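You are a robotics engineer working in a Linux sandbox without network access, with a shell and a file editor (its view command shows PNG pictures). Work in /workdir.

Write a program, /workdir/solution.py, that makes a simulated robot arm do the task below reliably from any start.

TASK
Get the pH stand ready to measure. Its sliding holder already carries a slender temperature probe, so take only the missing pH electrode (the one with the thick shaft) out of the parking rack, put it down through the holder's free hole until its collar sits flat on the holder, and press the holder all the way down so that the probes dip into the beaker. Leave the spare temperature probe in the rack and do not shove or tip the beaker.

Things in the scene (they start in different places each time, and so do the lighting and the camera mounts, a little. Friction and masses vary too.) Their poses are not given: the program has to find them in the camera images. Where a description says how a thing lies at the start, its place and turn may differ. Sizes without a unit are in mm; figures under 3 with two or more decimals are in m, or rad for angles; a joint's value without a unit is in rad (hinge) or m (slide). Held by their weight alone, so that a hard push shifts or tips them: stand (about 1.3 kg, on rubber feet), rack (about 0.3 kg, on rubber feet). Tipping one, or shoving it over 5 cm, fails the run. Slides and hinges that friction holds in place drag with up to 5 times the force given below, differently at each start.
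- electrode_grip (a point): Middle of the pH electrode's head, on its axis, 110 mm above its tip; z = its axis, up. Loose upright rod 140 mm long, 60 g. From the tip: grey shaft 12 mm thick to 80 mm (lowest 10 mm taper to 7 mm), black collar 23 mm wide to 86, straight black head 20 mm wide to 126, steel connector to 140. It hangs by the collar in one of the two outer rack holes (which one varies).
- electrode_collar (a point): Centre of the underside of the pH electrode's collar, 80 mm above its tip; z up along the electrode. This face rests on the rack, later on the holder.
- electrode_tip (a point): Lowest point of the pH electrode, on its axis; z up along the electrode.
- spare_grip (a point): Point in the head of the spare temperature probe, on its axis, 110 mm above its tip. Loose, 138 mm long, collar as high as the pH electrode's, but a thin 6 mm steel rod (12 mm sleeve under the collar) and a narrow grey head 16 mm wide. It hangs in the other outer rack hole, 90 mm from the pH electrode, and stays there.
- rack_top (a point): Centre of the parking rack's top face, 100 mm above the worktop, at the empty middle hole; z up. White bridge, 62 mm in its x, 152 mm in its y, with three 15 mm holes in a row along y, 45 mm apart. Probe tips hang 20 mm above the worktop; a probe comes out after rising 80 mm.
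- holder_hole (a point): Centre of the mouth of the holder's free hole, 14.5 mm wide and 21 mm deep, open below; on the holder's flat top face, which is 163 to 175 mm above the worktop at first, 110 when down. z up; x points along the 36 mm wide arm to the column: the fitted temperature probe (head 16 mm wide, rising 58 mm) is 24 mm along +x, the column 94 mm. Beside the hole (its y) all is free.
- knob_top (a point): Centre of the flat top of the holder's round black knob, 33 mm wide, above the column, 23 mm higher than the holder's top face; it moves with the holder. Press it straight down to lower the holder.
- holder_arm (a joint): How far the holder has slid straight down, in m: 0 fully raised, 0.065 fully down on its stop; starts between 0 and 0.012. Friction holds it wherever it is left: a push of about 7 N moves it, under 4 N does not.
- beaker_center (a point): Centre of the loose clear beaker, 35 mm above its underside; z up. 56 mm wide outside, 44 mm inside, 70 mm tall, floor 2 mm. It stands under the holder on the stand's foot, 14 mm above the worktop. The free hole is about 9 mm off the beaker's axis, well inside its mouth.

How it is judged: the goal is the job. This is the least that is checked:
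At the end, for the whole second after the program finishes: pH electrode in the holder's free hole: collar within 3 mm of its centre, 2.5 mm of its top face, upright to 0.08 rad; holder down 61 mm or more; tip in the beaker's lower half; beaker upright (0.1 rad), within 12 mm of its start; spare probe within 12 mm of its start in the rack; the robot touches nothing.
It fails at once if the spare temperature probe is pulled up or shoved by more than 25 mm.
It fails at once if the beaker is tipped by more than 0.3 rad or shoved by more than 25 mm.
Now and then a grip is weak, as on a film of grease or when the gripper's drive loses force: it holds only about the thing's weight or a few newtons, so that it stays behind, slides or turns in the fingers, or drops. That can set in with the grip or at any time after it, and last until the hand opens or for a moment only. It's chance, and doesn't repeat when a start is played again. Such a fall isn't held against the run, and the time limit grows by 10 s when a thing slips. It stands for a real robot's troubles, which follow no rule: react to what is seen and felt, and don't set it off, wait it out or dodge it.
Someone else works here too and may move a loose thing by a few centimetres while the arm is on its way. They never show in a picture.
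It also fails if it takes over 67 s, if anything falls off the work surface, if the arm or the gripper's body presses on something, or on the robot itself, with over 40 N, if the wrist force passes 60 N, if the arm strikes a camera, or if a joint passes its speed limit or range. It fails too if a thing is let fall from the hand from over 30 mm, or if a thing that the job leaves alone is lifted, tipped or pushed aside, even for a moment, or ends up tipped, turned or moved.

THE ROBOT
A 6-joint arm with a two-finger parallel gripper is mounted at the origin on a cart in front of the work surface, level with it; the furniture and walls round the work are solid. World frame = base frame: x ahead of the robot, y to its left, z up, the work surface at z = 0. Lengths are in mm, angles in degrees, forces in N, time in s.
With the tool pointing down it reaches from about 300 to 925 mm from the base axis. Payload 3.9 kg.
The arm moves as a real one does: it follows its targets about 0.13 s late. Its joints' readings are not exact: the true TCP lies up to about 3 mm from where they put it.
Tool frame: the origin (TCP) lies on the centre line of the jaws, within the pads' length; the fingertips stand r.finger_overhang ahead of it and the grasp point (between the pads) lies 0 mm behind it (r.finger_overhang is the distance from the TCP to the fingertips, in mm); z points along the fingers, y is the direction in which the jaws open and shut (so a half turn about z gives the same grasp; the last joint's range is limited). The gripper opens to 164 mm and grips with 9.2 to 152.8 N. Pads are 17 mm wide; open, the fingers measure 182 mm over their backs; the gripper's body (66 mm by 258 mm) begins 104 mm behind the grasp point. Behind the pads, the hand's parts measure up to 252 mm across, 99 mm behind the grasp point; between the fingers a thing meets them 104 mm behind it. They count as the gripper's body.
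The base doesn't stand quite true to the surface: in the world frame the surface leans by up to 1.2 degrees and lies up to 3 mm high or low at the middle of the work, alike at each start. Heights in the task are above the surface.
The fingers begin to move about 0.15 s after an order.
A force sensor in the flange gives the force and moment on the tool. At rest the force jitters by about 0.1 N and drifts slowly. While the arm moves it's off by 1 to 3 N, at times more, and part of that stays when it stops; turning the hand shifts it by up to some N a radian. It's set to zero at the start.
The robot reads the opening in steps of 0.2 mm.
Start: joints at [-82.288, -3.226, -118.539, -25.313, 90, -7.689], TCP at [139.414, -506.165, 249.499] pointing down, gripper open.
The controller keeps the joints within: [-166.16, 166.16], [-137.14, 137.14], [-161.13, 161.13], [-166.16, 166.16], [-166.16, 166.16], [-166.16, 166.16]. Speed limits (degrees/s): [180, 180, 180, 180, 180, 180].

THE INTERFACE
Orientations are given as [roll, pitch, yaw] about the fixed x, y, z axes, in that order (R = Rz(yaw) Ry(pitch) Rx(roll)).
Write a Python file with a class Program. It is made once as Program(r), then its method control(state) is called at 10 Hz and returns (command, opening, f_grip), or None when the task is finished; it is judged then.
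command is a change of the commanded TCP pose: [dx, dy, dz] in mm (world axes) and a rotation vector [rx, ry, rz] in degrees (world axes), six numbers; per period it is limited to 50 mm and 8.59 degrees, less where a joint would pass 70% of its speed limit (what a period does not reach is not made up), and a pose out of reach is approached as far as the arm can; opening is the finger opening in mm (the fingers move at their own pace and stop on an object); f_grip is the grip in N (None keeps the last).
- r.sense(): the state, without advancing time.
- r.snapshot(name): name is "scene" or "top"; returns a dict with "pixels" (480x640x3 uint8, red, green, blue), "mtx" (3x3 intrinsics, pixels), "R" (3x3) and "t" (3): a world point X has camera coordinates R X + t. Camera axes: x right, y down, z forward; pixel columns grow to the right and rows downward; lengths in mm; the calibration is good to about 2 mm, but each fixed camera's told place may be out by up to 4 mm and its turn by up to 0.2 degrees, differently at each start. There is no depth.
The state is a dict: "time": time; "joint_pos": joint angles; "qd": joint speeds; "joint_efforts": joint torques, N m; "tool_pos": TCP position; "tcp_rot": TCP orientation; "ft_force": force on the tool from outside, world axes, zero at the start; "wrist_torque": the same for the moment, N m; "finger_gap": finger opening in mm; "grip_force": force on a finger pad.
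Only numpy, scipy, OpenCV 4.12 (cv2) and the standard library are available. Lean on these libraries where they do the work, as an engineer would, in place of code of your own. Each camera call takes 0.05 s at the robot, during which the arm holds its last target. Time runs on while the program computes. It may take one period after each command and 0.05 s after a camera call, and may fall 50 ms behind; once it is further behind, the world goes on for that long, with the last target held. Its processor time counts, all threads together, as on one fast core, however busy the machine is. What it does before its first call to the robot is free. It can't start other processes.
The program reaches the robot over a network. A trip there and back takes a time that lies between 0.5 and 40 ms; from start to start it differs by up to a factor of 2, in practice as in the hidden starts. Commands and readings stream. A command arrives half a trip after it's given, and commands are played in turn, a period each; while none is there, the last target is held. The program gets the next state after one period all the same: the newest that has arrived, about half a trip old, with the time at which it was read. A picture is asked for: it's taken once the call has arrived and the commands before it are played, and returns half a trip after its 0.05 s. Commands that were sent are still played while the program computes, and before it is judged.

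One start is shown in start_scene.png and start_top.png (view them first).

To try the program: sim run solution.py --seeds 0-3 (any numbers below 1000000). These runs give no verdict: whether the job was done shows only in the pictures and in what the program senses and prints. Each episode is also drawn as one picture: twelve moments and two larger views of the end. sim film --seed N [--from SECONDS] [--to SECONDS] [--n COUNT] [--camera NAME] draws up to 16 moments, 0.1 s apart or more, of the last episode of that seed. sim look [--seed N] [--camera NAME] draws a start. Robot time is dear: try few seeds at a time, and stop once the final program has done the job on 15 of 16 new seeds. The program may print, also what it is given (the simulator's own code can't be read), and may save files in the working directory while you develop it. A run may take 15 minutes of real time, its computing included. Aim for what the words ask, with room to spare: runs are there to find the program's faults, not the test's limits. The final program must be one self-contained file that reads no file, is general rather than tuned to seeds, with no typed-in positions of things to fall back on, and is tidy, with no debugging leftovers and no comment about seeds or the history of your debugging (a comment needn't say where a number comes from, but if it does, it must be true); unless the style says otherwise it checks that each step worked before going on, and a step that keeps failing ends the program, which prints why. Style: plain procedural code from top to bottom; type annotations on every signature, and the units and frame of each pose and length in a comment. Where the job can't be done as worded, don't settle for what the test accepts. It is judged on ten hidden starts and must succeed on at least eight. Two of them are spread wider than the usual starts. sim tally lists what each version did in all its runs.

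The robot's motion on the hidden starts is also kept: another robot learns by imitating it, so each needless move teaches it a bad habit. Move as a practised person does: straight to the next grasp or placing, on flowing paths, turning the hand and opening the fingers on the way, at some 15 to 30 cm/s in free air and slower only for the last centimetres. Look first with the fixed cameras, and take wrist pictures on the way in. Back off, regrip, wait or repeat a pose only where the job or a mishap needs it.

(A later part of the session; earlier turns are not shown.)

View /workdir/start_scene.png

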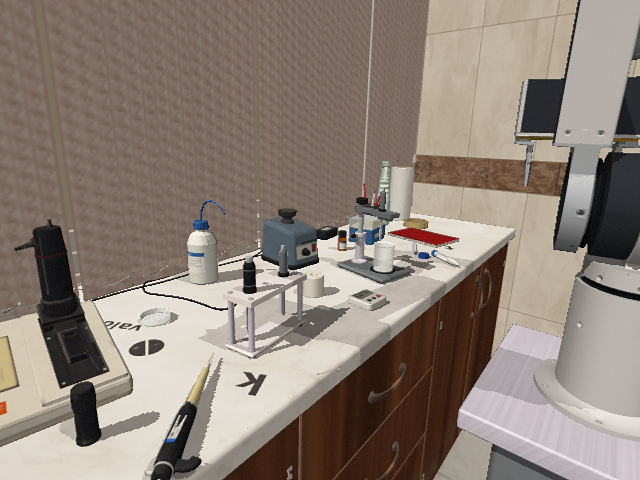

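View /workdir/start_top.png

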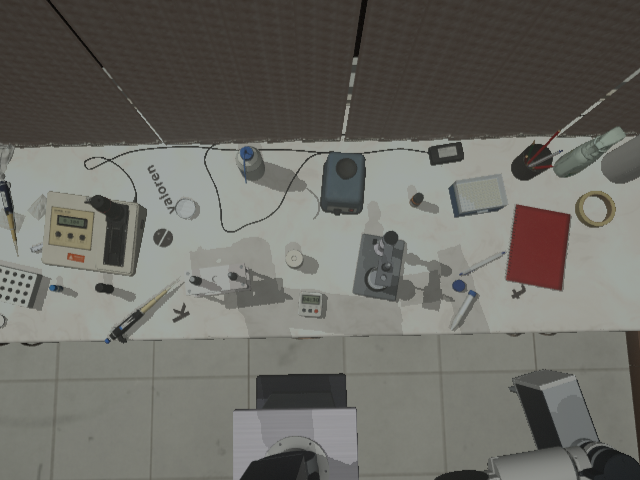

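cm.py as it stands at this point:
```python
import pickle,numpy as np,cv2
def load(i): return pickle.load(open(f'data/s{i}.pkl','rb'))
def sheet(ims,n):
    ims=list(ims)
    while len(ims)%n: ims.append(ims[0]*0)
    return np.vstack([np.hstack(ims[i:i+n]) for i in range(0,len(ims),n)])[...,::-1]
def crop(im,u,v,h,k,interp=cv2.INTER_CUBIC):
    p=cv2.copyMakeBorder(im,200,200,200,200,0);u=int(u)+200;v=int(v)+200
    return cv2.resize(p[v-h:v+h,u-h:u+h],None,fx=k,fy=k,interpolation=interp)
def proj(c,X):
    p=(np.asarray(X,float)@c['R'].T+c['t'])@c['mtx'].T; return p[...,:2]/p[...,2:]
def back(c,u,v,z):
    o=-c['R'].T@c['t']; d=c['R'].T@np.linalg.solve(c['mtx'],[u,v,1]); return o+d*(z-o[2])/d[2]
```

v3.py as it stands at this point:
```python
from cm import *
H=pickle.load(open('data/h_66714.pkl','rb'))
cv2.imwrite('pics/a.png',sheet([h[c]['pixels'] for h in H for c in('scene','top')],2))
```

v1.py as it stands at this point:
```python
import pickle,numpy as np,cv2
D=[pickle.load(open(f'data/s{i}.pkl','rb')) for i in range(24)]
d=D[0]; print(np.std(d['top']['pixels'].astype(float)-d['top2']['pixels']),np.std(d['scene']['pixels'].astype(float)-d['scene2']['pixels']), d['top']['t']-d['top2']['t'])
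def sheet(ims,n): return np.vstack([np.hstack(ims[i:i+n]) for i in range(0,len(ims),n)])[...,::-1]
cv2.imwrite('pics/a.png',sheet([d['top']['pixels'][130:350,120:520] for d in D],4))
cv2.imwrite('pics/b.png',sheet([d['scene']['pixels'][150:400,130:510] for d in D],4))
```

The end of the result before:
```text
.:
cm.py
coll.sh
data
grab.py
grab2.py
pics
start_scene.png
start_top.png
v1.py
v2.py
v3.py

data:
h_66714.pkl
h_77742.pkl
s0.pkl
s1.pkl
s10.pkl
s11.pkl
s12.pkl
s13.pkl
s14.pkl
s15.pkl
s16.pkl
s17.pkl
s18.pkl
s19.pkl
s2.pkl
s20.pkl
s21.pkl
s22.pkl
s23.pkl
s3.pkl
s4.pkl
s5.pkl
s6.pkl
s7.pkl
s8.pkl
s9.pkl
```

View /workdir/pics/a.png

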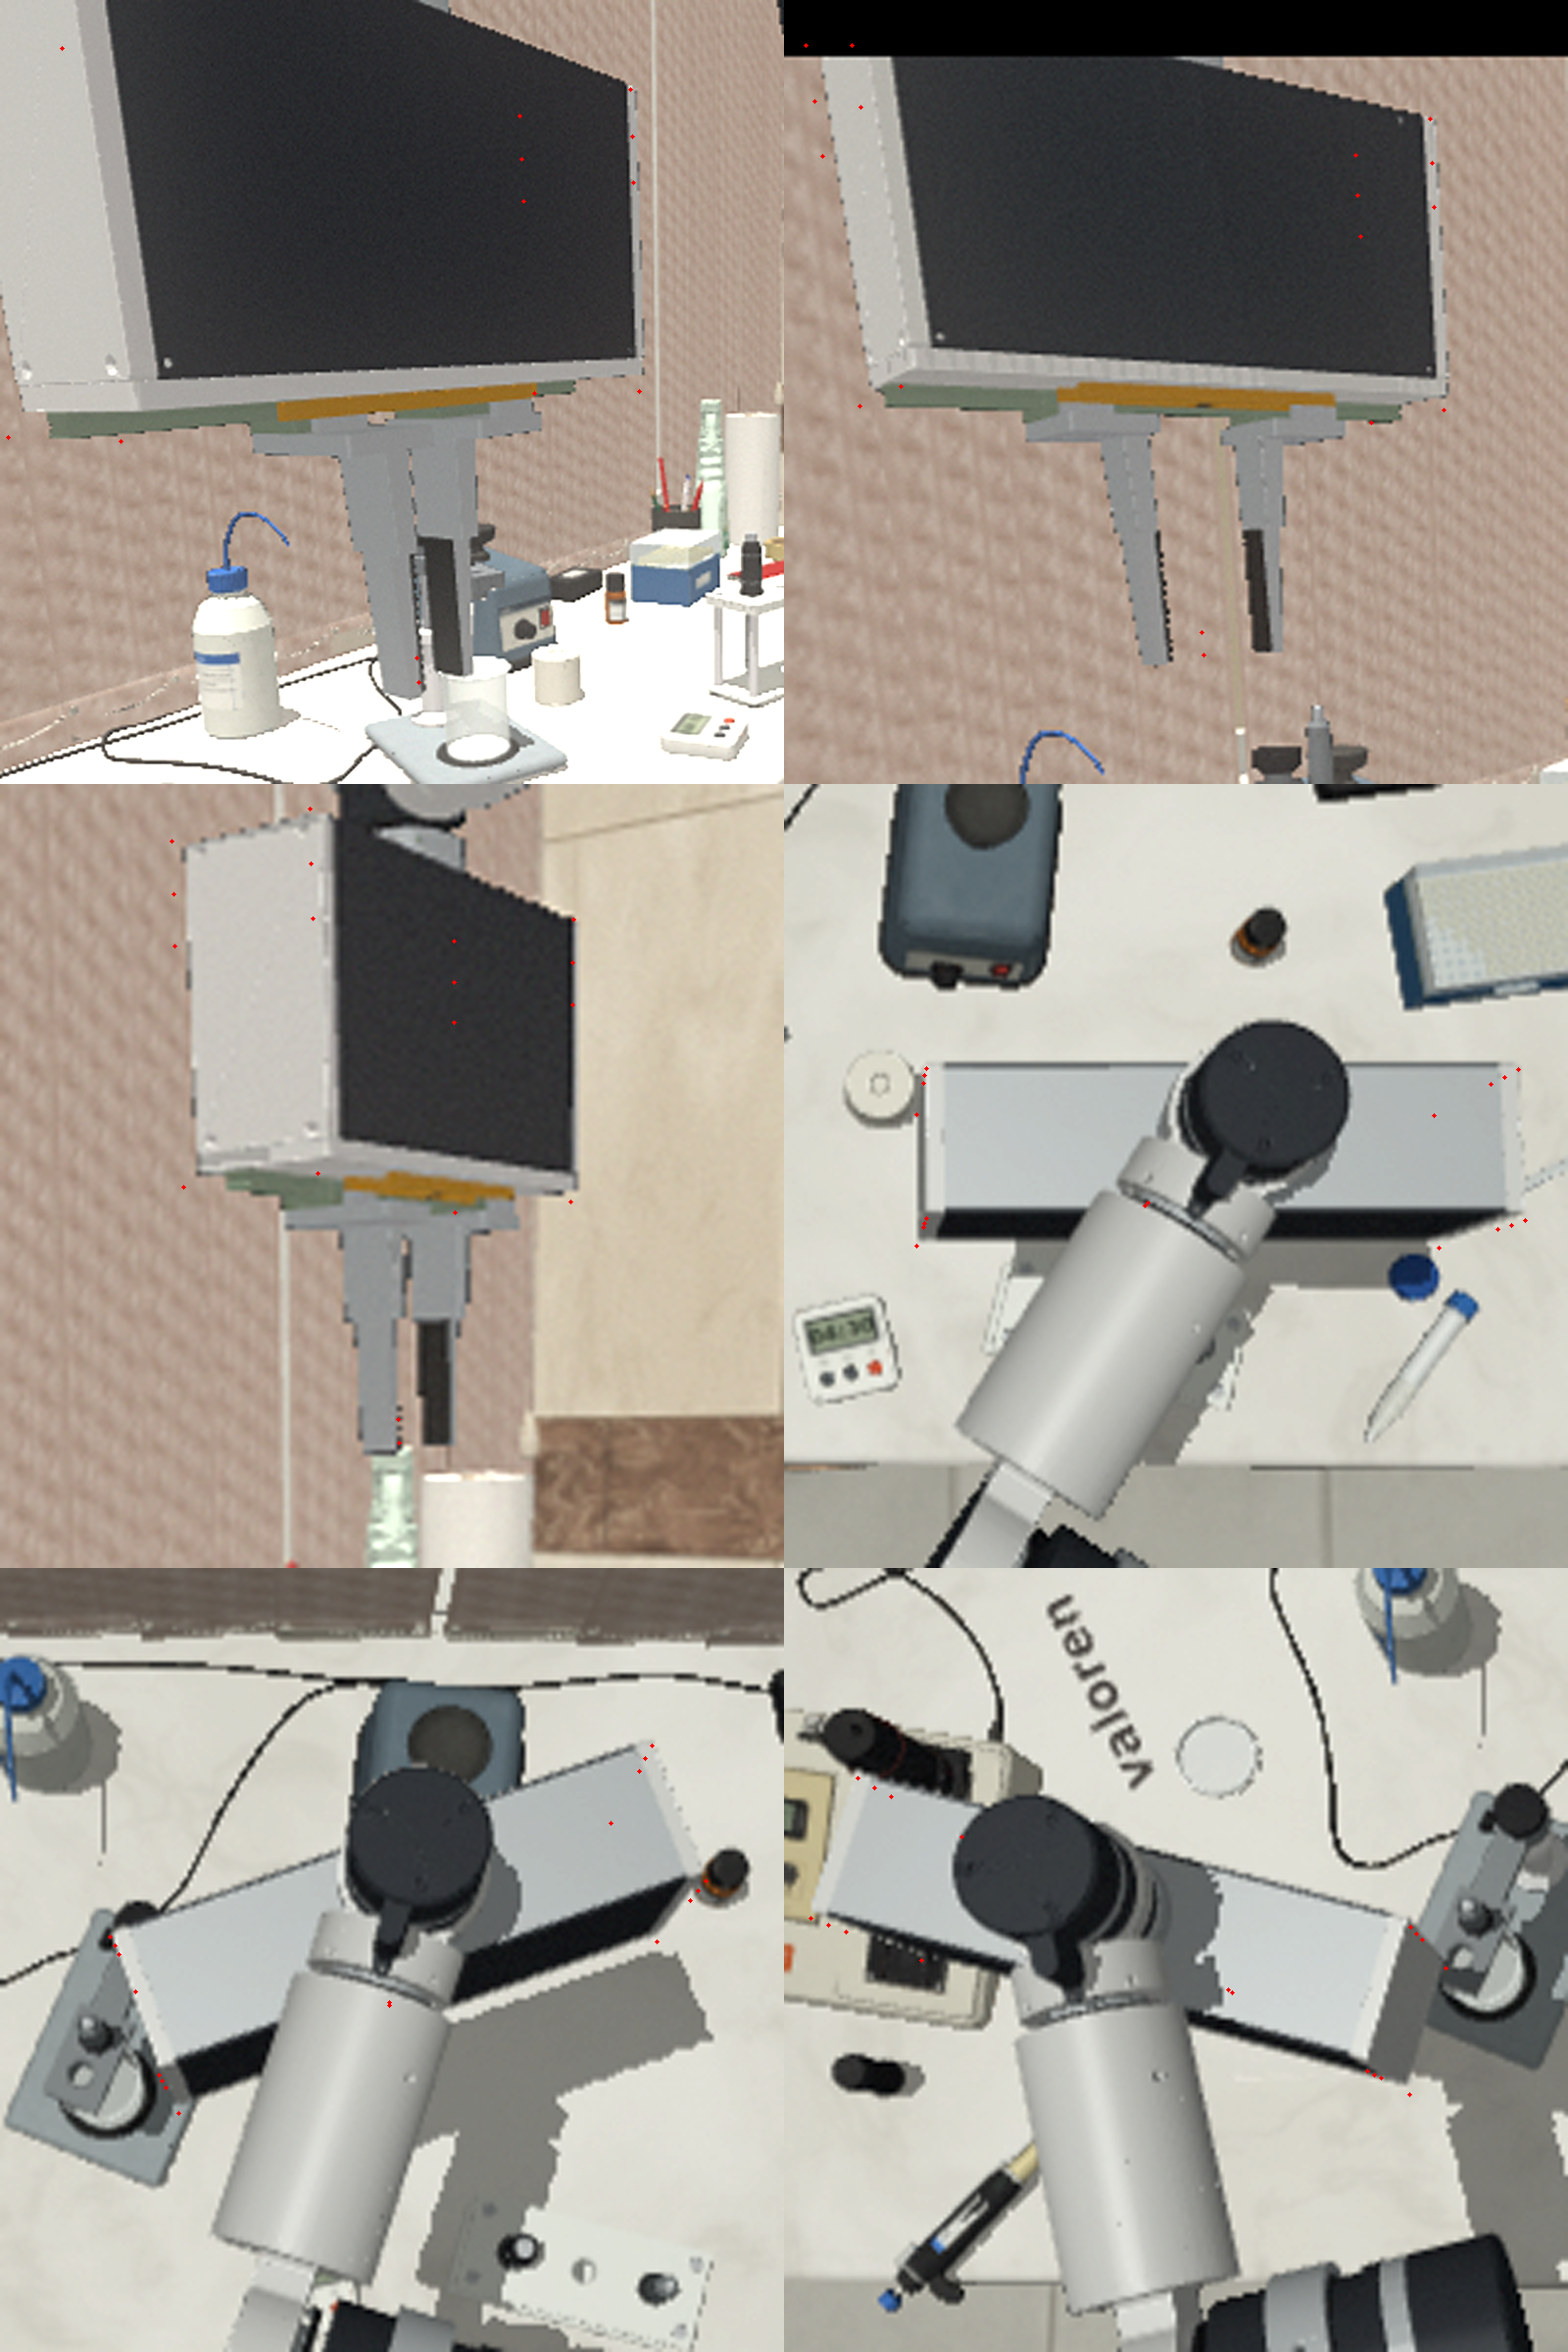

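```bash
cd /workdir; cat > vis.py <<'E'
"""Fit the pH electrode into its stand and lower the holder into the beaker.

Lengths are in mm, angles in rad, forces in N and times in s unless a comment says otherwise.
A pose is a 4x4 matrix, in the world frame unless a comment names another. Body frames, z up:
  stand      on the worktop below the free hole, x towards the column
  holder     at the mouth of the free hole, axes as the stand's
  rack       on the worktop below the middle hole, y towards the pH electrode
  electrode  at the centre of the collar's underside (the spare probe's likewise)
  hand       at the TCP, y along the jaws' travel, z from the fingertips to the wrist

The cameras' told poses are too rough for a 14.5 mm hole. So edge models of the things and of
the hand are fitted to the pictures together with the camera poses, and the hand is steered by
where it is seen relative to the things. The force sensor guards every contact.
"""
from dataclasses import dataclass, field
from typing import Any, Generator, NamedTuple, Optional

import cv2
import numpy as np
from scipy.interpolate import BSpline
from scipy.ndimage import maximum_filter
from scipy.spatial.transform import Rotation

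Array = np.ndarray


class Part(NamedTuple):
    """A box, or the upright cylinder inscribed in it."""
    shape: str  # "box" or "rod"
    low: tuple[float, float, float]  # lowest corner, mm, body frame
    high: tuple[float, float, float]  # highest corner, mm, body frame
    look: str = "plain"  # "dark": darker than its surroundings; "mask": only hides other parts


@dataclass
class Body:
    """A rigid thing or a camera whose pose is being estimated."""
    prior: Array  # expected pose, mm, in the parent's frame (the world's if there is no parent)
    spread: tuple[float, ...]  # its doubt in x, y, z (mm) and about them (rad), body frame
    parts: list[Part] = field(default_factory=list)
    parent: Optional[str] = None
    shift: Array = field(default_factory=lambda: np.zeros(6))  # fitted change, as in spread


class Edges(NamedTuple):
    """Samples of a body's outline in one camera."""
    camera: str
    body: str
    points: Array  # n x 3, mm, body frame
    pixels: Array  # n x 2, column and row
    normals: Array  # n x 2, outward unit vectors in the picture
    dark: Array  # n flags: the inner side is the darker one


@dataclass
class World:
    """All that has been seen so far."""
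    bodies: dict[str, Body] = field(default_factory=dict)
    edges: list[Edges] = field(default_factory=list)
    images: dict[str, Array] = field(default_factory=dict)
    lenses: dict[str, Array] = field(default_factory=dict)  # 3x3 intrinsics, pixels


# ---------------------------------------------------------------- poses and shapes

def pose(position: Any = (0, 0, 0), turn: Any = (0, 0, 0)) -> Array:
    """Pose from a position (mm) and a rotation vector (rad), both in the same frame."""
    matrix = np.eye(4)
    matrix[:3, :3] = cv2.Rodrigues(np.array(turn, float))[0]
    matrix[:3, 3] = position
    return matrix


def apply(frame: Array, points: Any) -> Array:
    """Points (mm) given in `frame`, expressed in that frame's parent."""
    return np.asarray(points, float) @ frame[:3, :3].T + frame[:3, 3]


def rod(x: float, y: float, radius: float, bottom: float, top: float, look: str = "plain") -> Part:
    """Upright cylinder; all in mm, body frame."""
    return Part("rod", (x - radius, y - radius, bottom), (x + radius, y + radius, top), look)


def probe_parts(x: float) -> list[Part]:
    """A temperature probe whose collar rests at (x, 0, 0) mm in the body frame."""
    return [rod(x, 0, 10, 0, 6, "dark"), rod(x, 0, 8, 6, 48), rod(x, 0, 3.5, 48, 58, "mask"),
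            rod(x, 0, 3, -80, -21)]


def hand_parts(gap: float) -> list[Part]:
    """The gripper with its pads `gap` mm apart; mm, hand frame."""
    pad = gap / 2
    return [Part("box", (-32, -128, 113), (32, 128, 240)),
            Part("box", (-33, -120, 119), (-32, 120, 240), "dark"),
            Part("box", (32, -120, 119), (33, 120, 240), "dark"),
            Part("box", (-9, pad, -11), (9, pad + 12, 113), "mask"),
            Part("box", (-9, -pad - 12, -11), (9, -pad, 113), "mask"),
            Part("box", (-34, -70, 99), (34, 70, 115), "mask"),
            rod(0, 0, 50, 241, 400, "mask")]


# Shapes in mm, each in its own body frame.
STAND = [Part("box", (-42, -56, 3), (119, 56, 14)), rod(9, 0, 33.5, 14, 14.2, "dark"),
         rod(9, 0, 28, 14.2, 84, "mask"), rod(94, 0, 23, 14, 20, "mask"),
         rod(94, 0, 13, 20, 88), rod(94, 0, 15, 88, 100)]
HOLDER = [Part("box", (-18, -18, -21), (42, 18, 0)), Part("box", (41, -11, -16), (84, 11, 0)),
          rod(0, 0, 7.25, 0, 0.1), rod(94, 0, 16.5, -16, 0), rod(94, 0, 16.5, 10, 23, "dark"),
          rod(94, 0, 7.5, -60, -15)] + probe_parts(24)
RACK = [Part("box", (-31, -76, 92), (31, 76, 100)), rod(0, 0, 7.5, 100, 100.1)] + [
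    rod(x, y, 4.5, 8, 100.5) for x in (-22, 22) for y in (-67, 67)]
ELECTRODE = [rod(0, 0, 11.5, 0, 6, "dark"), rod(0, 0, 10, 6, 46, "dark"),
             rod(0, 0, 6, 46, 60, "mask"), rod(0, 0, 6, -70, 0), rod(0, 0, 4.5, -80, -70, "mask")]
SPARE = probe_parts(0)

CAMERAS = ("top", "scene")
CAMERA_SPREAD = (2, 2, 2, 0.0017, 0.0017, 0.0017)  # mm and rad, camera frame
WORKTOP = pose((0, 0, 0), (0, 0, 0))


# ---------------------------------------------------------------- fitting models to pictures

def where(world: World, name: Optional[str]) -> Array:
    """Estimated pose of a body; mm, world frame."""
    if name is None:
        return np.eye(4)
    body = world.bodies[name]
    return where(world, body.parent) @ body.prior @ pose(body.shift[:3], body.shift[3:])


def project(world: World, camera: str, points: Array) -> Array:
    """Pixels of points given in mm, world frame."""
    eye = where(world, camera)
    rays = (points - eye[:3, 3]) @ eye[:3, :3] @ world.lenses[camera].T
    return rays[..., :2] / rays[..., 2:]


def unproject(world: World, camera: str, pixels: Array, height: float) -> Array:
    """Points (mm, worktop frame) seen at `pixels` that lie `height` mm above the worktop."""
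    eye = np.linalg.inv(WORKTOP) @ where(world, camera)
    rays = np.c_[pixels, np.ones(len(pixels))] @ np.linalg.inv(world.lenses[camera]).T @ eye[:3, :3].T
    return eye[:3, 3] + rays * (height - eye[2, 3]) / rays[:, 2:]


def sample(image: Array, pixels: Array) -> Array:
    """Interpolated values of an image at an n x m x 2 array of pixels."""
    return cv2.remap(image, pixels.astype(np.float32), None, cv2.INTER_LINEAR,
                     borderMode=cv2.BORDER_REPLICATE)


def add_picture(world: World, camera: str, shot: dict[str, Array]) -> None:
    """Keep a snapshot, scaled to a common brightness; the first one also sets up its camera."""
    image = cv2.GaussianBlur(shot["pixels"].astype(np.float32), (3, 3), 0.55)
    world.images[camera] = image / float(np.percentile(image[::8, ::8], 90))
    if camera not in world.bodies:
        told = np.vstack([np.c_[shot["R"], shot["t"]], (0, 0, 0, 1)])  # world in camera frame, mm
        world.bodies[camera] = Body(np.linalg.inv(told), CAMERA_SPREAD)
        world.lenses[camera] = shot["mtx"]


def contour(part: Part, eye: Array) -> tuple[Array, Array]:
    """Points and tangents along the edges that a part shows to `eye`; mm, body frame."""
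    low, high = np.array(part.low, float), np.array(part.high, float)
    centre, size = (low + high) / 2, high - low
    points, tangents, lines = [], [], []
    if part.shape == "rod":
        radius, sight = size[0] / 2, eye - centre
        angles = np.linspace(0, 2 * np.pi, int(8 + 1.6 * radius), endpoint=False)
        radial = np.c_[np.cos(angles), np.sin(angles), 0 * angles]
        front = radial @ sight > radius
        for height, cap_shows in ((low[2], eye[2] < low[2]), (high[2], eye[2] > high[2])):
            rim = radial[front != cap_shows]
            points.append(rim * radius + (centre[0], centre[1], height))
            tangents.append(rim[:, [1, 0, 2]] * (-1, 1, 0))
        side = radius * np.array([-sight[1], sight[0], 0]) / np.hypot(sight[0], sight[1])
        lines = [(centre + side, 2), (centre - side, 2)]
    else:
        shows, corners = (eye < low, eye > high), (low, high)
        for axis, i, j in np.ndindex(3, 2, 2):
            a, b = (axis + 1) % 3, (axis + 2) % 3
            faces = int(shows[i][a]) + int(shows[j][b])
            if faces == 1 or (faces == 2 and part.look == "plain"):
                middle = centre.copy()
                middle[a], middle[b] = corners[i][a], corners[j][b]
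                lines.append((middle, axis))
    for middle, axis in lines:
        count = int(min(size[axis] / 2.5, 24))
        along = np.eye(3)[[axis] * count]
        points.append(middle + along * size[axis] * ((np.arange(count) + 1) / (count + 1) - 0.5)[:, None])
        tangents.append(along)
    return np.vstack(points), np.vstack(tangents)


def hidden(parts: list[Part], points: Array, eye: Array) -> Array:
    """Which points the parts hide from `eye`; mm, all in the parts' body frame."""
    low = np.array([part.low for part in parts])[:, None] + 0.02
    high = np.array([part.high for part in parts])[:, None] - 0.02
    is_rod = np.array([part.shape == "rod" for part in parts])[:, None]
    rays = eye - points + 1e-9
    first, second = (low - points) / rays, (high - points) / rays
    enter, leave = np.minimum(first, second).max(2), np.maximum(first, second).min(2)
    offset = ((low + high) / 2 - points)[..., :2]
    length = (rays[:, :2] ** 2).sum(1)
    nearest = (offset * rays[:, :2]).sum(2) / length
    chord = nearest ** 2 - ((offset ** 2).sum(2) - (high - low)[..., 0] ** 2 / 4) / length
    half = np.where(is_rod, np.sqrt(np.maximum(chord, 0)), np.inf)
    return (np.maximum(np.maximum(enter, nearest - half), 0) < np.minimum(leave, nearest + half)).any(0)


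def in_view(world: World, camera: str, points: Array) -> Array:
    """Which points (mm, world frame) lie in the picture with no known body in front of them."""
    pixels, eye = project(world, camera, points), where(world, camera)[:3, 3]
    clear = ((pixels > 6) & (pixels < np.array(world.images[camera].shape[1::-1]) - 7)).all(1)
    for name, body in world.bodies.items():
        if body.parts:
            inverse = np.linalg.inv(where(world, name))
            clear[clear] = ~hidden(body.parts, apply(inverse, points[clear]), apply(inverse, eye))
    return clear


def outline(world: World, camera: str, name: str) -> Edges:
    """The edges of a body that a camera should see."""
    frame = where(world, name)
    eye = apply(np.linalg.inv(frame), where(world, camera)[:3, 3])
    rows = []
    for part in world.bodies[name].parts:
        if part.look != "mask":
            points, tangents = contour(part, eye)
            facts = np.r_[np.add(part.low, part.high) / 2, part.look == "dark"]
            rows.append(np.c_[points, points + tangents, np.tile(facts, (len(points), 1))])
    table = np.vstack(rows)
    table = table[in_view(world, camera, apply(frame, table[:, :3]))]
    pixels, ahead, centres = (project(world, camera, apply(frame, table[:, i:i + 3])) for i in (0, 3, 6))
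    normals = (ahead - pixels)[:, ::-1] * (1, -1)
    lengths = np.linalg.norm(normals, axis=1)
    normals *= (np.sign((normals * (pixels - centres)).sum(1)) / (lengths + 1e-9))[:, None]
    # Foreshortened edges are thinned out so that no pixel is counted many times over.
    keep = np.diff(np.floor(np.cumsum(np.minimum(lengths * 3, 1))), prepend=0) > 0
    return Edges(camera, name, table[keep, :3], pixels[keep], normals[keep], table[keep, 9] > 0)


def contrast(image: Array, edges: Edges, pixels: Array) -> Array:
    """Strength of the step across each of n edges at its m trial places (n x m x 2 pixels)."""
    half = 0.6 * edges.normals[:, None]
    step = sample(image, pixels + half) - sample(image, pixels - half)
    third = np.full(3, 1 / 3, np.float32)
    return np.where(edges.dark[:, None], np.maximum(step @ third, 0), np.sqrt(step ** 2 @ third))


def match(world: World, edges: Edges, reach: int) -> tuple[float, Array]:
    """Best score (0 to 1) of an outline slid by up to `reach` pixels, and that slide."""
    if len(edges.points) < 8:
        return 0.0, np.zeros(2)
    slides = np.mgrid[-reach:reach + 1, -reach:reach + 1].reshape(2, -1).T
    strength = contrast(world.images[edges.camera], edges, edges.pixels[:, None] + slides)
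    scores = np.average(strength / (strength + 0.06), axis=0, weights=1 + edges.dark)
    return float(scores.max()), slides[scores.argmax()]


def snap(world: World, edges: Edges, reach: int) -> Edges:
    """Slide an outline by up to `reach` pixels, then move each sample on to the edge next to it."""
    start = edges.pixels + match(world, edges, reach)[1]
    steps = np.arange(-2.5, 2.6, 0.5)  # pixels
    strength = contrast(world.images[edges.camera], edges,
                        start[:, None] + steps[:, None] * edges.normals[:, None])
    before, here, after = strength[:, :-2], strength[:, 1:-1], strength[:, 2:]
    merit = here * (here >= before) * (here > after) * np.exp(-steps[1:-1] ** 2 / 3)
    best = np.arange(len(merit)), merit.argmax(1)
    bend = np.minimum(before[best] - 2 * here[best] + after[best], -1e-6)
    distance = steps[1:-1][best[1]] + 0.25 * (before[best] - after[best]) / bend
    found = merit[best] > 0.015
    pixels = start + distance[:, None] * edges.normals
    return Edges(edges.camera, edges.body, edges.points[found], pixels[found],
                 edges.normals[found], edges.dark[found])


def adjust(world: World) -> None:
    """One robust Gauss-Newton step of all poses, the cameras' included, towards the edges seen."""
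    slot = {name: slice(6 * i, 6 * i + 6) for i, name in enumerate(world.bodies)}
    frames = {name: where(world, name) for name in world.bodies}
    stiffness = np.maximum(np.concatenate([body.spread for body in world.bodies.values()]), 1e-6) ** -2.0
    normal = np.diag(stiffness)
    gradient = stiffness * np.concatenate([body.shift for body in world.bodies.values()])
    for edges in world.edges:
        points, eye = apply(frames[edges.body], edges.points), frames[edges.camera]
        lens = world.lenses[edges.camera] @ eye[:3, :3].T
        rays = (points - eye[:3, 3]) @ lens.T
        pixels = rays[:, :2] / rays[:, 2:]
        errors = ((pixels - edges.pixels) * edges.normals).sum(1)  # pixels
        slopes = np.c_[edges.normals, -(edges.normals * pixels).sum(1)] @ lens / rays[:, 2:]
        jacobian = np.zeros((len(points), len(gradient)))
        for name, sign in ((edges.camera, -1), (edges.body, 1)):
            while name is not None:
                axes, origin = frames[name][:3, :3], frames[name][:3, 3]
                jacobian[:, slot[name]] = sign * np.c_[slopes @ axes, np.cross(points - origin, slopes) @ axes]
                name = world.bodies[name].parent
        weighted = jacobian.T * (1 + edges.dark) / (1 + (errors / 0.5) ** 2)
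        normal += weighted @ jacobian
        gradient += weighted @ errors
    step = np.linalg.solve(normal, gradient)
    for name, body in world.bodies.items():
        body.shift = body.shift - step[slot[name]]


def fit(world: World, views: list[tuple[str, str]], reach: int) -> None:
    """Fit (camera, body) pairs to the newest pictures, starting up to `reach` pixels off."""
    earlier = [edges for edges in world.edges if (edges.camera, edges.body) not in views]
    for slide in (reach, 0, 0):
        outlines = [outline(world, camera, name) for camera, name in views]
        world.edges = earlier + [snap(world, edges, slide) for edges in outlines if len(edges.points) >= 8]
        for _ in range(3):
            adjust(world)


# ---------------------------------------------------------------- finding the things

def dark_spots(world: World, radius: float, height: float, count: int) -> Array:
    """Centres (mm, worktop frame) of the clearest dark discs within reach in the top picture.

    The discs have a radius of `radius` mm and lie `height` mm above the worktop."""
    size = radius * world.lenses["top"][0, 0] / (where(world, "top")[2, 3] - height)  # pixels
    grey = np.log(world.images["top"].max(2) + 0.05)
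    distance = np.hypot(*np.mgrid[-12:13, -12:13])
    disc, ring = (distance < size) & (distance > 0.4 * size), (distance > size + 1) & (distance < size + 3.5)
    response = cv2.filter2D(grey, -1, ring / ring.sum() - disc / disc.sum())
    rows, columns = np.nonzero((response == maximum_filter(response, 9)) & (response > 0.08))
    spots = unproject(world, "top", np.c_[columns, rows], height)[np.argsort(-response[rows, columns])]
    return spots[(spots[:, 0] > 300) & (np.hypot(spots[:, 0], spots[:, 1]) < 850)][:count]


def put(world: World, name: str, body: Body) -> None:
    """Start a body afresh, forgetting what was seen of it."""
    world.bodies[name] = body
    world.edges = [edges for edges in world.edges if edges.body != name]


def put_stand(world: World, frame: Array) -> None:
    """Assume the stand at a pose (mm, world frame), its holder raised."""
    put(world, "stand", Body(frame, STANDING_SPREAD, STAND))
    put(world, "holder", Body(pose((0, 0, 169)), (0, 0, 6, 0, 0, 0), HOLDER, "stand"))


def put_rack(world: World, frame: Array) -> None:
    """Assume the rack at a pose (mm, world frame), both probes hanging in it."""
    put(world, "rack", Body(frame, STANDING_SPREAD, RACK))
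    put(world, "electrode", Body(pose((0, 45, 100)), HANGING_SPREAD, ELECTRODE, "rack"))
    put(world, "spare", Body(pose((0, -45, 100)), HANGING_SPREAD, SPARE, "rack"))

STANDING_SPREAD = (20, 20, 5, 0.02, 0.02, 0.2)
HANGING_SPREAD = (0.6, 0.6, 0, 0, 0, 0)


def likeness(world: World, camera: str, names: tuple[str, ...], reach: int) -> float:
    """How well (0 to 1) some bodies together match a picture, give or take `reach` pixels."""
    outlines = [outline(world, camera, name) for name in names]
    joined = [np.concatenate(column) for column in list(zip(*outlines))[2:]]
    return match(world, Edges(camera, names[0], *joined), reach)[0]


def rim_scores(world: World, centres: Array, radius: float) -> Array:
    """How much (0 to 1) the top picture shows level dark discs; mm, centres in the worktop frame."""
    angles = np.linspace(0, 2 * np.pi, 24, endpoint=False)
    radial = np.c_[np.cos(angles), np.sin(angles), 0 * angles]
    inner, outer = (sample(world.images["top"], project(world, "top", apply(WORKTOP, centres[:, None] + r * radial))).max(2)
                    for r in (radius - 3.5, radius + 3.5))
    return np.tanh(3 * np.log((outer + 0.02) / (inner + 0.02))).mean(1)


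def find_stand(world: World) -> float:
    """Locate the stand by its knob, its probe's collar and the ring round the beaker; returns the match."""
    yaws = np.radians(np.arange(-180, 180, 2))
    arms = np.c_[np.cos(yaws), np.sin(yaws), 0 * yaws]
    guesses = []
    for knob in dark_spots(world, 16.5, 188, 25):
        feet = knob * (1, 1, 0) - 94 * arms  # the stand's origin for each yaw, mm, worktop frame
        scores = (rim_scores(world, knob[None], 16.5) + rim_scores(world, feet + 24 * arms + (0, 0, 175), 10)
                  + 2 * rim_scores(world, feet + 9 * arms + (0, 0, 14), 33.5))
        best = scores.argmax()
        guesses.append((scores[best], WORKTOP @ pose(feet[best], (0, 0, yaws[best]))))
    checked = []
    for _, frame in sorted(guesses, key=lambda guess: -guess[0])[:3]:
        put_stand(world, frame)
        checked.append((sum(likeness(world, camera, ("stand", "holder"), 3) for camera in CAMERAS), frame))
    if not checked:
        return 0.0
    put_stand(world, max(checked, key=lambda guess: guess[0])[1])
    views = [(camera, name) for camera in CAMERAS for name in ("stand", "holder")]
    fit(world, views[:2], 2)
    fit(world, views, 6)
    return likeness(world, "top", ("stand", "holder"), 0)


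def find_rack(world: World) -> float:
    """Locate the rack by the two dark collars 90 mm apart on it; returns the match."""
    names = ("rack", "electrode", "spare")
    spots = dark_spots(world, 11.5, 115, 25)
    rims = rim_scores(world, spots, 12)
    apart = np.linalg.norm(spots[:, None] - spots, axis=2)
    pairs = sorted(np.argwhere(np.triu(abs(apart - 90) < 7)), key=lambda pair: -rims[pair].min())
    checked = []
    for first, second in (spots[pair] for pair in pairs[:3]):
        yaw = np.arctan2(second[0] - first[0], first[1] - second[1])
        frame = WORKTOP @ pose((first + second) * (0.5, 0.5, 0), (0, 0, yaw))
        put_rack(world, frame)
        checked.append((sum(likeness(world, camera, names, 3) for camera in CAMERAS), frame))
    if not checked:
        return 0.0
    put_rack(world, max(checked, key=lambda guess: guess[0])[1])
    views = [(camera, name) for camera in CAMERAS for name in names]
    fit(world, views, 3)
    return likeness(world, "top", names, 0)
E
cat > t1.py <<'E'
from cm import *
from vis import *
import time,sys
def draw(w,raw,cam,names,ctr,h,k):
    u,v=project(w,cam,ctr).astype(int)
    im=np.clip(crop(raw,u,v,h,k)*(1.4 if cam=='top' else 1.1),0,255).astype(np.uint8)
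    for n in names:
        for q in (outline(w,cam,n).pixels-[u-h,v-h]+.5)*k-.5: cv2.circle(im,tuple(q.round().astype(int)),1,(255,0,0),-1)
    return im
def mk(d):
    w=World()
    for c in CAMERAS: add_picture(w,c,d[c])
    a=find_stand(w);b=find_rack(w); return w,a,b
if __name__=='__main__':
  np.set_printoptions(precision=1,suppress=True,linewidth=200)
  A=[]
  for i in range(24):
    d=load(i);t=time.time();w,a,b=mk(d);t=time.time()-t
    e=lambda n:np.r_[where(w,n)[:3,3],Rotation.from_matrix(where(w,n)[:3,:3]).as_euler('zyx',degrees=True)]
    print(i,'%.2f %.2f %.2f'%(t,a,b),e('stand'),w.bodies['holder'].shift[2].round(1),e('rack'))
    if i in(6,8,19,13):
        s=apply(where(w,'stand'),(40,0,110));r=apply(where(w,'rack'),(0,0,80))
        if i<10:A+=[draw(w,d['scene']['pixels'],'scene',('stand','holder'),s,90,5),draw(w,d['top']['pixels'],'top',('stand','holder'),s,45,10)]
        else:A+=[draw(w,d['scene']['pixels'],'scene',('rack','electrode','spare'),r,90,5),draw(w,d['top']['pixels'],'top',('rack','electrode','spare'),r,45,10)]
  cv2.imwrite('pics/a.png',sheet(A[:4],2));cv2.imwrite('pics/b.png',sheet(A[4:],2))
E
export OMP_NUM_THREADS=1; python3 t1.py; python3 -c "
from cm import *;print(load(0)['top'].keys())"
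```

View /workdir/pics/a.png

View /workdir/pics/b.png

```text
0 0.33 0.61 0.61 [534.2  83.6   0.4 -22.4  -0.8   0.9] -4.2 [ 418.3 -231.9   -4.8  -14.4   -0.8    0.5]
1 0.32 0.56 0.67 [ 408.5 -205.9   -5.3   20.2   -0.8    0.4] 5.9 [ 559.9  142.7    1.4 -179.8   -0.8    0.6]
2 0.30 0.61 0.69 [452.8 156.9  -0.4 -18.5  -0.8   0.8] -0.7 [ 487.8 -281.8   -5.   136.6   -0.9    0.5]
3 0.30 0.64 0.72 [ 436.3 -211.4   -1.7    3.4   -0.8    0.5] 5.3 [547.7  96.2   3.5 -21.1  -1.    0.2]
4 0.31 0.66 0.59 [591.5 125.6   3.6 -19.2  -0.7   0.7] -0.3 [ 396.1 -141.8   -0.2  172.8   -0.6    0.4]
5 0.31 0.62 0.65 [ 434.4 -136.6   -2.2  -10.    -0.9    0.1] -5.1 [600.8 169.8   3.7  -6.1  -0.9   0.3]
6 0.32 0.60 0.58 [415.5 188.6   3.3   9.1  -0.7   0.8] 5.3 [ 480.5 -278.1   -1.9  170.2   -1.2    0.4]
7 0.33 0.64 0.62 [ 433.3 -276.3   -5.5  -12.4   -0.9    0.2] 1.7 [492.5  92.5   1.3  -1.8  -0.9   0.4]
8 0.31 0.64 0.63 [499.5 118.5   3.4  12.9  -0.8   0.6] 0.2 [ 546.1 -192.5   -0.   -12.8   -0.8    0.5]
9 0.32 0.63 0.32 [ 407.7 -308.4   -5.7   12.6   -0.8    0.5] 2.3 [ 662.6 -368.1    2.3   -4.5    1.4   -0.6]
10 0.32 0.59 0.68 [575.5 171.4   3.4 -16.1  -0.8   0.8] -4.5 [ 582.5 -194.3   -1.  -156.7   -0.4    0.8]
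11 0.33 0.63 0.66 [531.4 198.    2.7 -21.5  -0.6   0.7] -1.2 [ 514.3 -296.3   -2.9  133.9   -0.4    0.2]
12 0.33 0.65 0.63 [ 479.6 -268.6   -2.7  -15.1   -1.     0.1] -3.8 [579.4 113.1   3.4 -13.1  -0.9   0.1]
13 0.32 0.56 0.73 [ 493.7 -265.8   -2.3  -10.9   -1.     0.5] -4.6 [488.2 150.9   3.9 -26.2  -1.    0.3]
14 0.32 0.59 0.73 [ 417.4 -129.8   -1.7   16.5   -0.8    0.9] -0.4 [582.6 236.2   4.6   1.2  -0.4   0.7]
15 0.31 0.62 0.58 [437.9 177.5   1.6 -20.8  -0.7   0.7] -5.2 [ 520.7 -306.1   -4.3 -173.6   -0.6    0.4]
16 0.31 0.63 0.63 [ 429.1 -289.4   -7.4   -7.    -0.9    0.3] -1.7 [536.5 132.2   1.3   2.9  -0.9   0.5]
17 0.32 0.57 0.65 [509.4  32.9   1.7  -6.2  -0.8   0.5] 5.9 [ 559.  -275.5   -1.9    7.6   -0.5    0.5]
18 0.31 0.62 0.74 [ 507.6 -172.4   -3.5  -19.1   -1.     0.5] 4.6 [445.5 157.8   1.2 168.9  -0.8   0.4]
19 0.31 0.62 0.70 [ 450.  -327.8   -5.4   10.8   -0.7    0.6] 0.1 [408.7 218.9   1.9 177.7  -0.7   0.5]
20 0.31 0.52 0.60 [ 410.6 -270.7   -1.2    1.7   -0.8    0.4] 1.5 [490.5  64.    3.5  30.   -1.    0.5]
21 0.31 0.58 0.65 [545.3  79.3   4.1 -18.7  -0.8   0.7] -1.6 [ 535.7 -225.9   -0.2  178.1   -1.4    0.3]
22 0.30 0.63 0.31 [ 419.2 -260.3   -5.6    7.3   -0.6    0.6] 1.6 [ 663.4 -373.4    1.    -2.2    0.7   -1.5]
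23 0.29 0.61 0.71 [564.8 108.4   1.6 -18.   -0.9   0.7] 0.8 [487.2 -77.8  -1.  170.1  -0.9   0.8]
dict_keys(['pixels', 'mtx', 'R', 't'])
```

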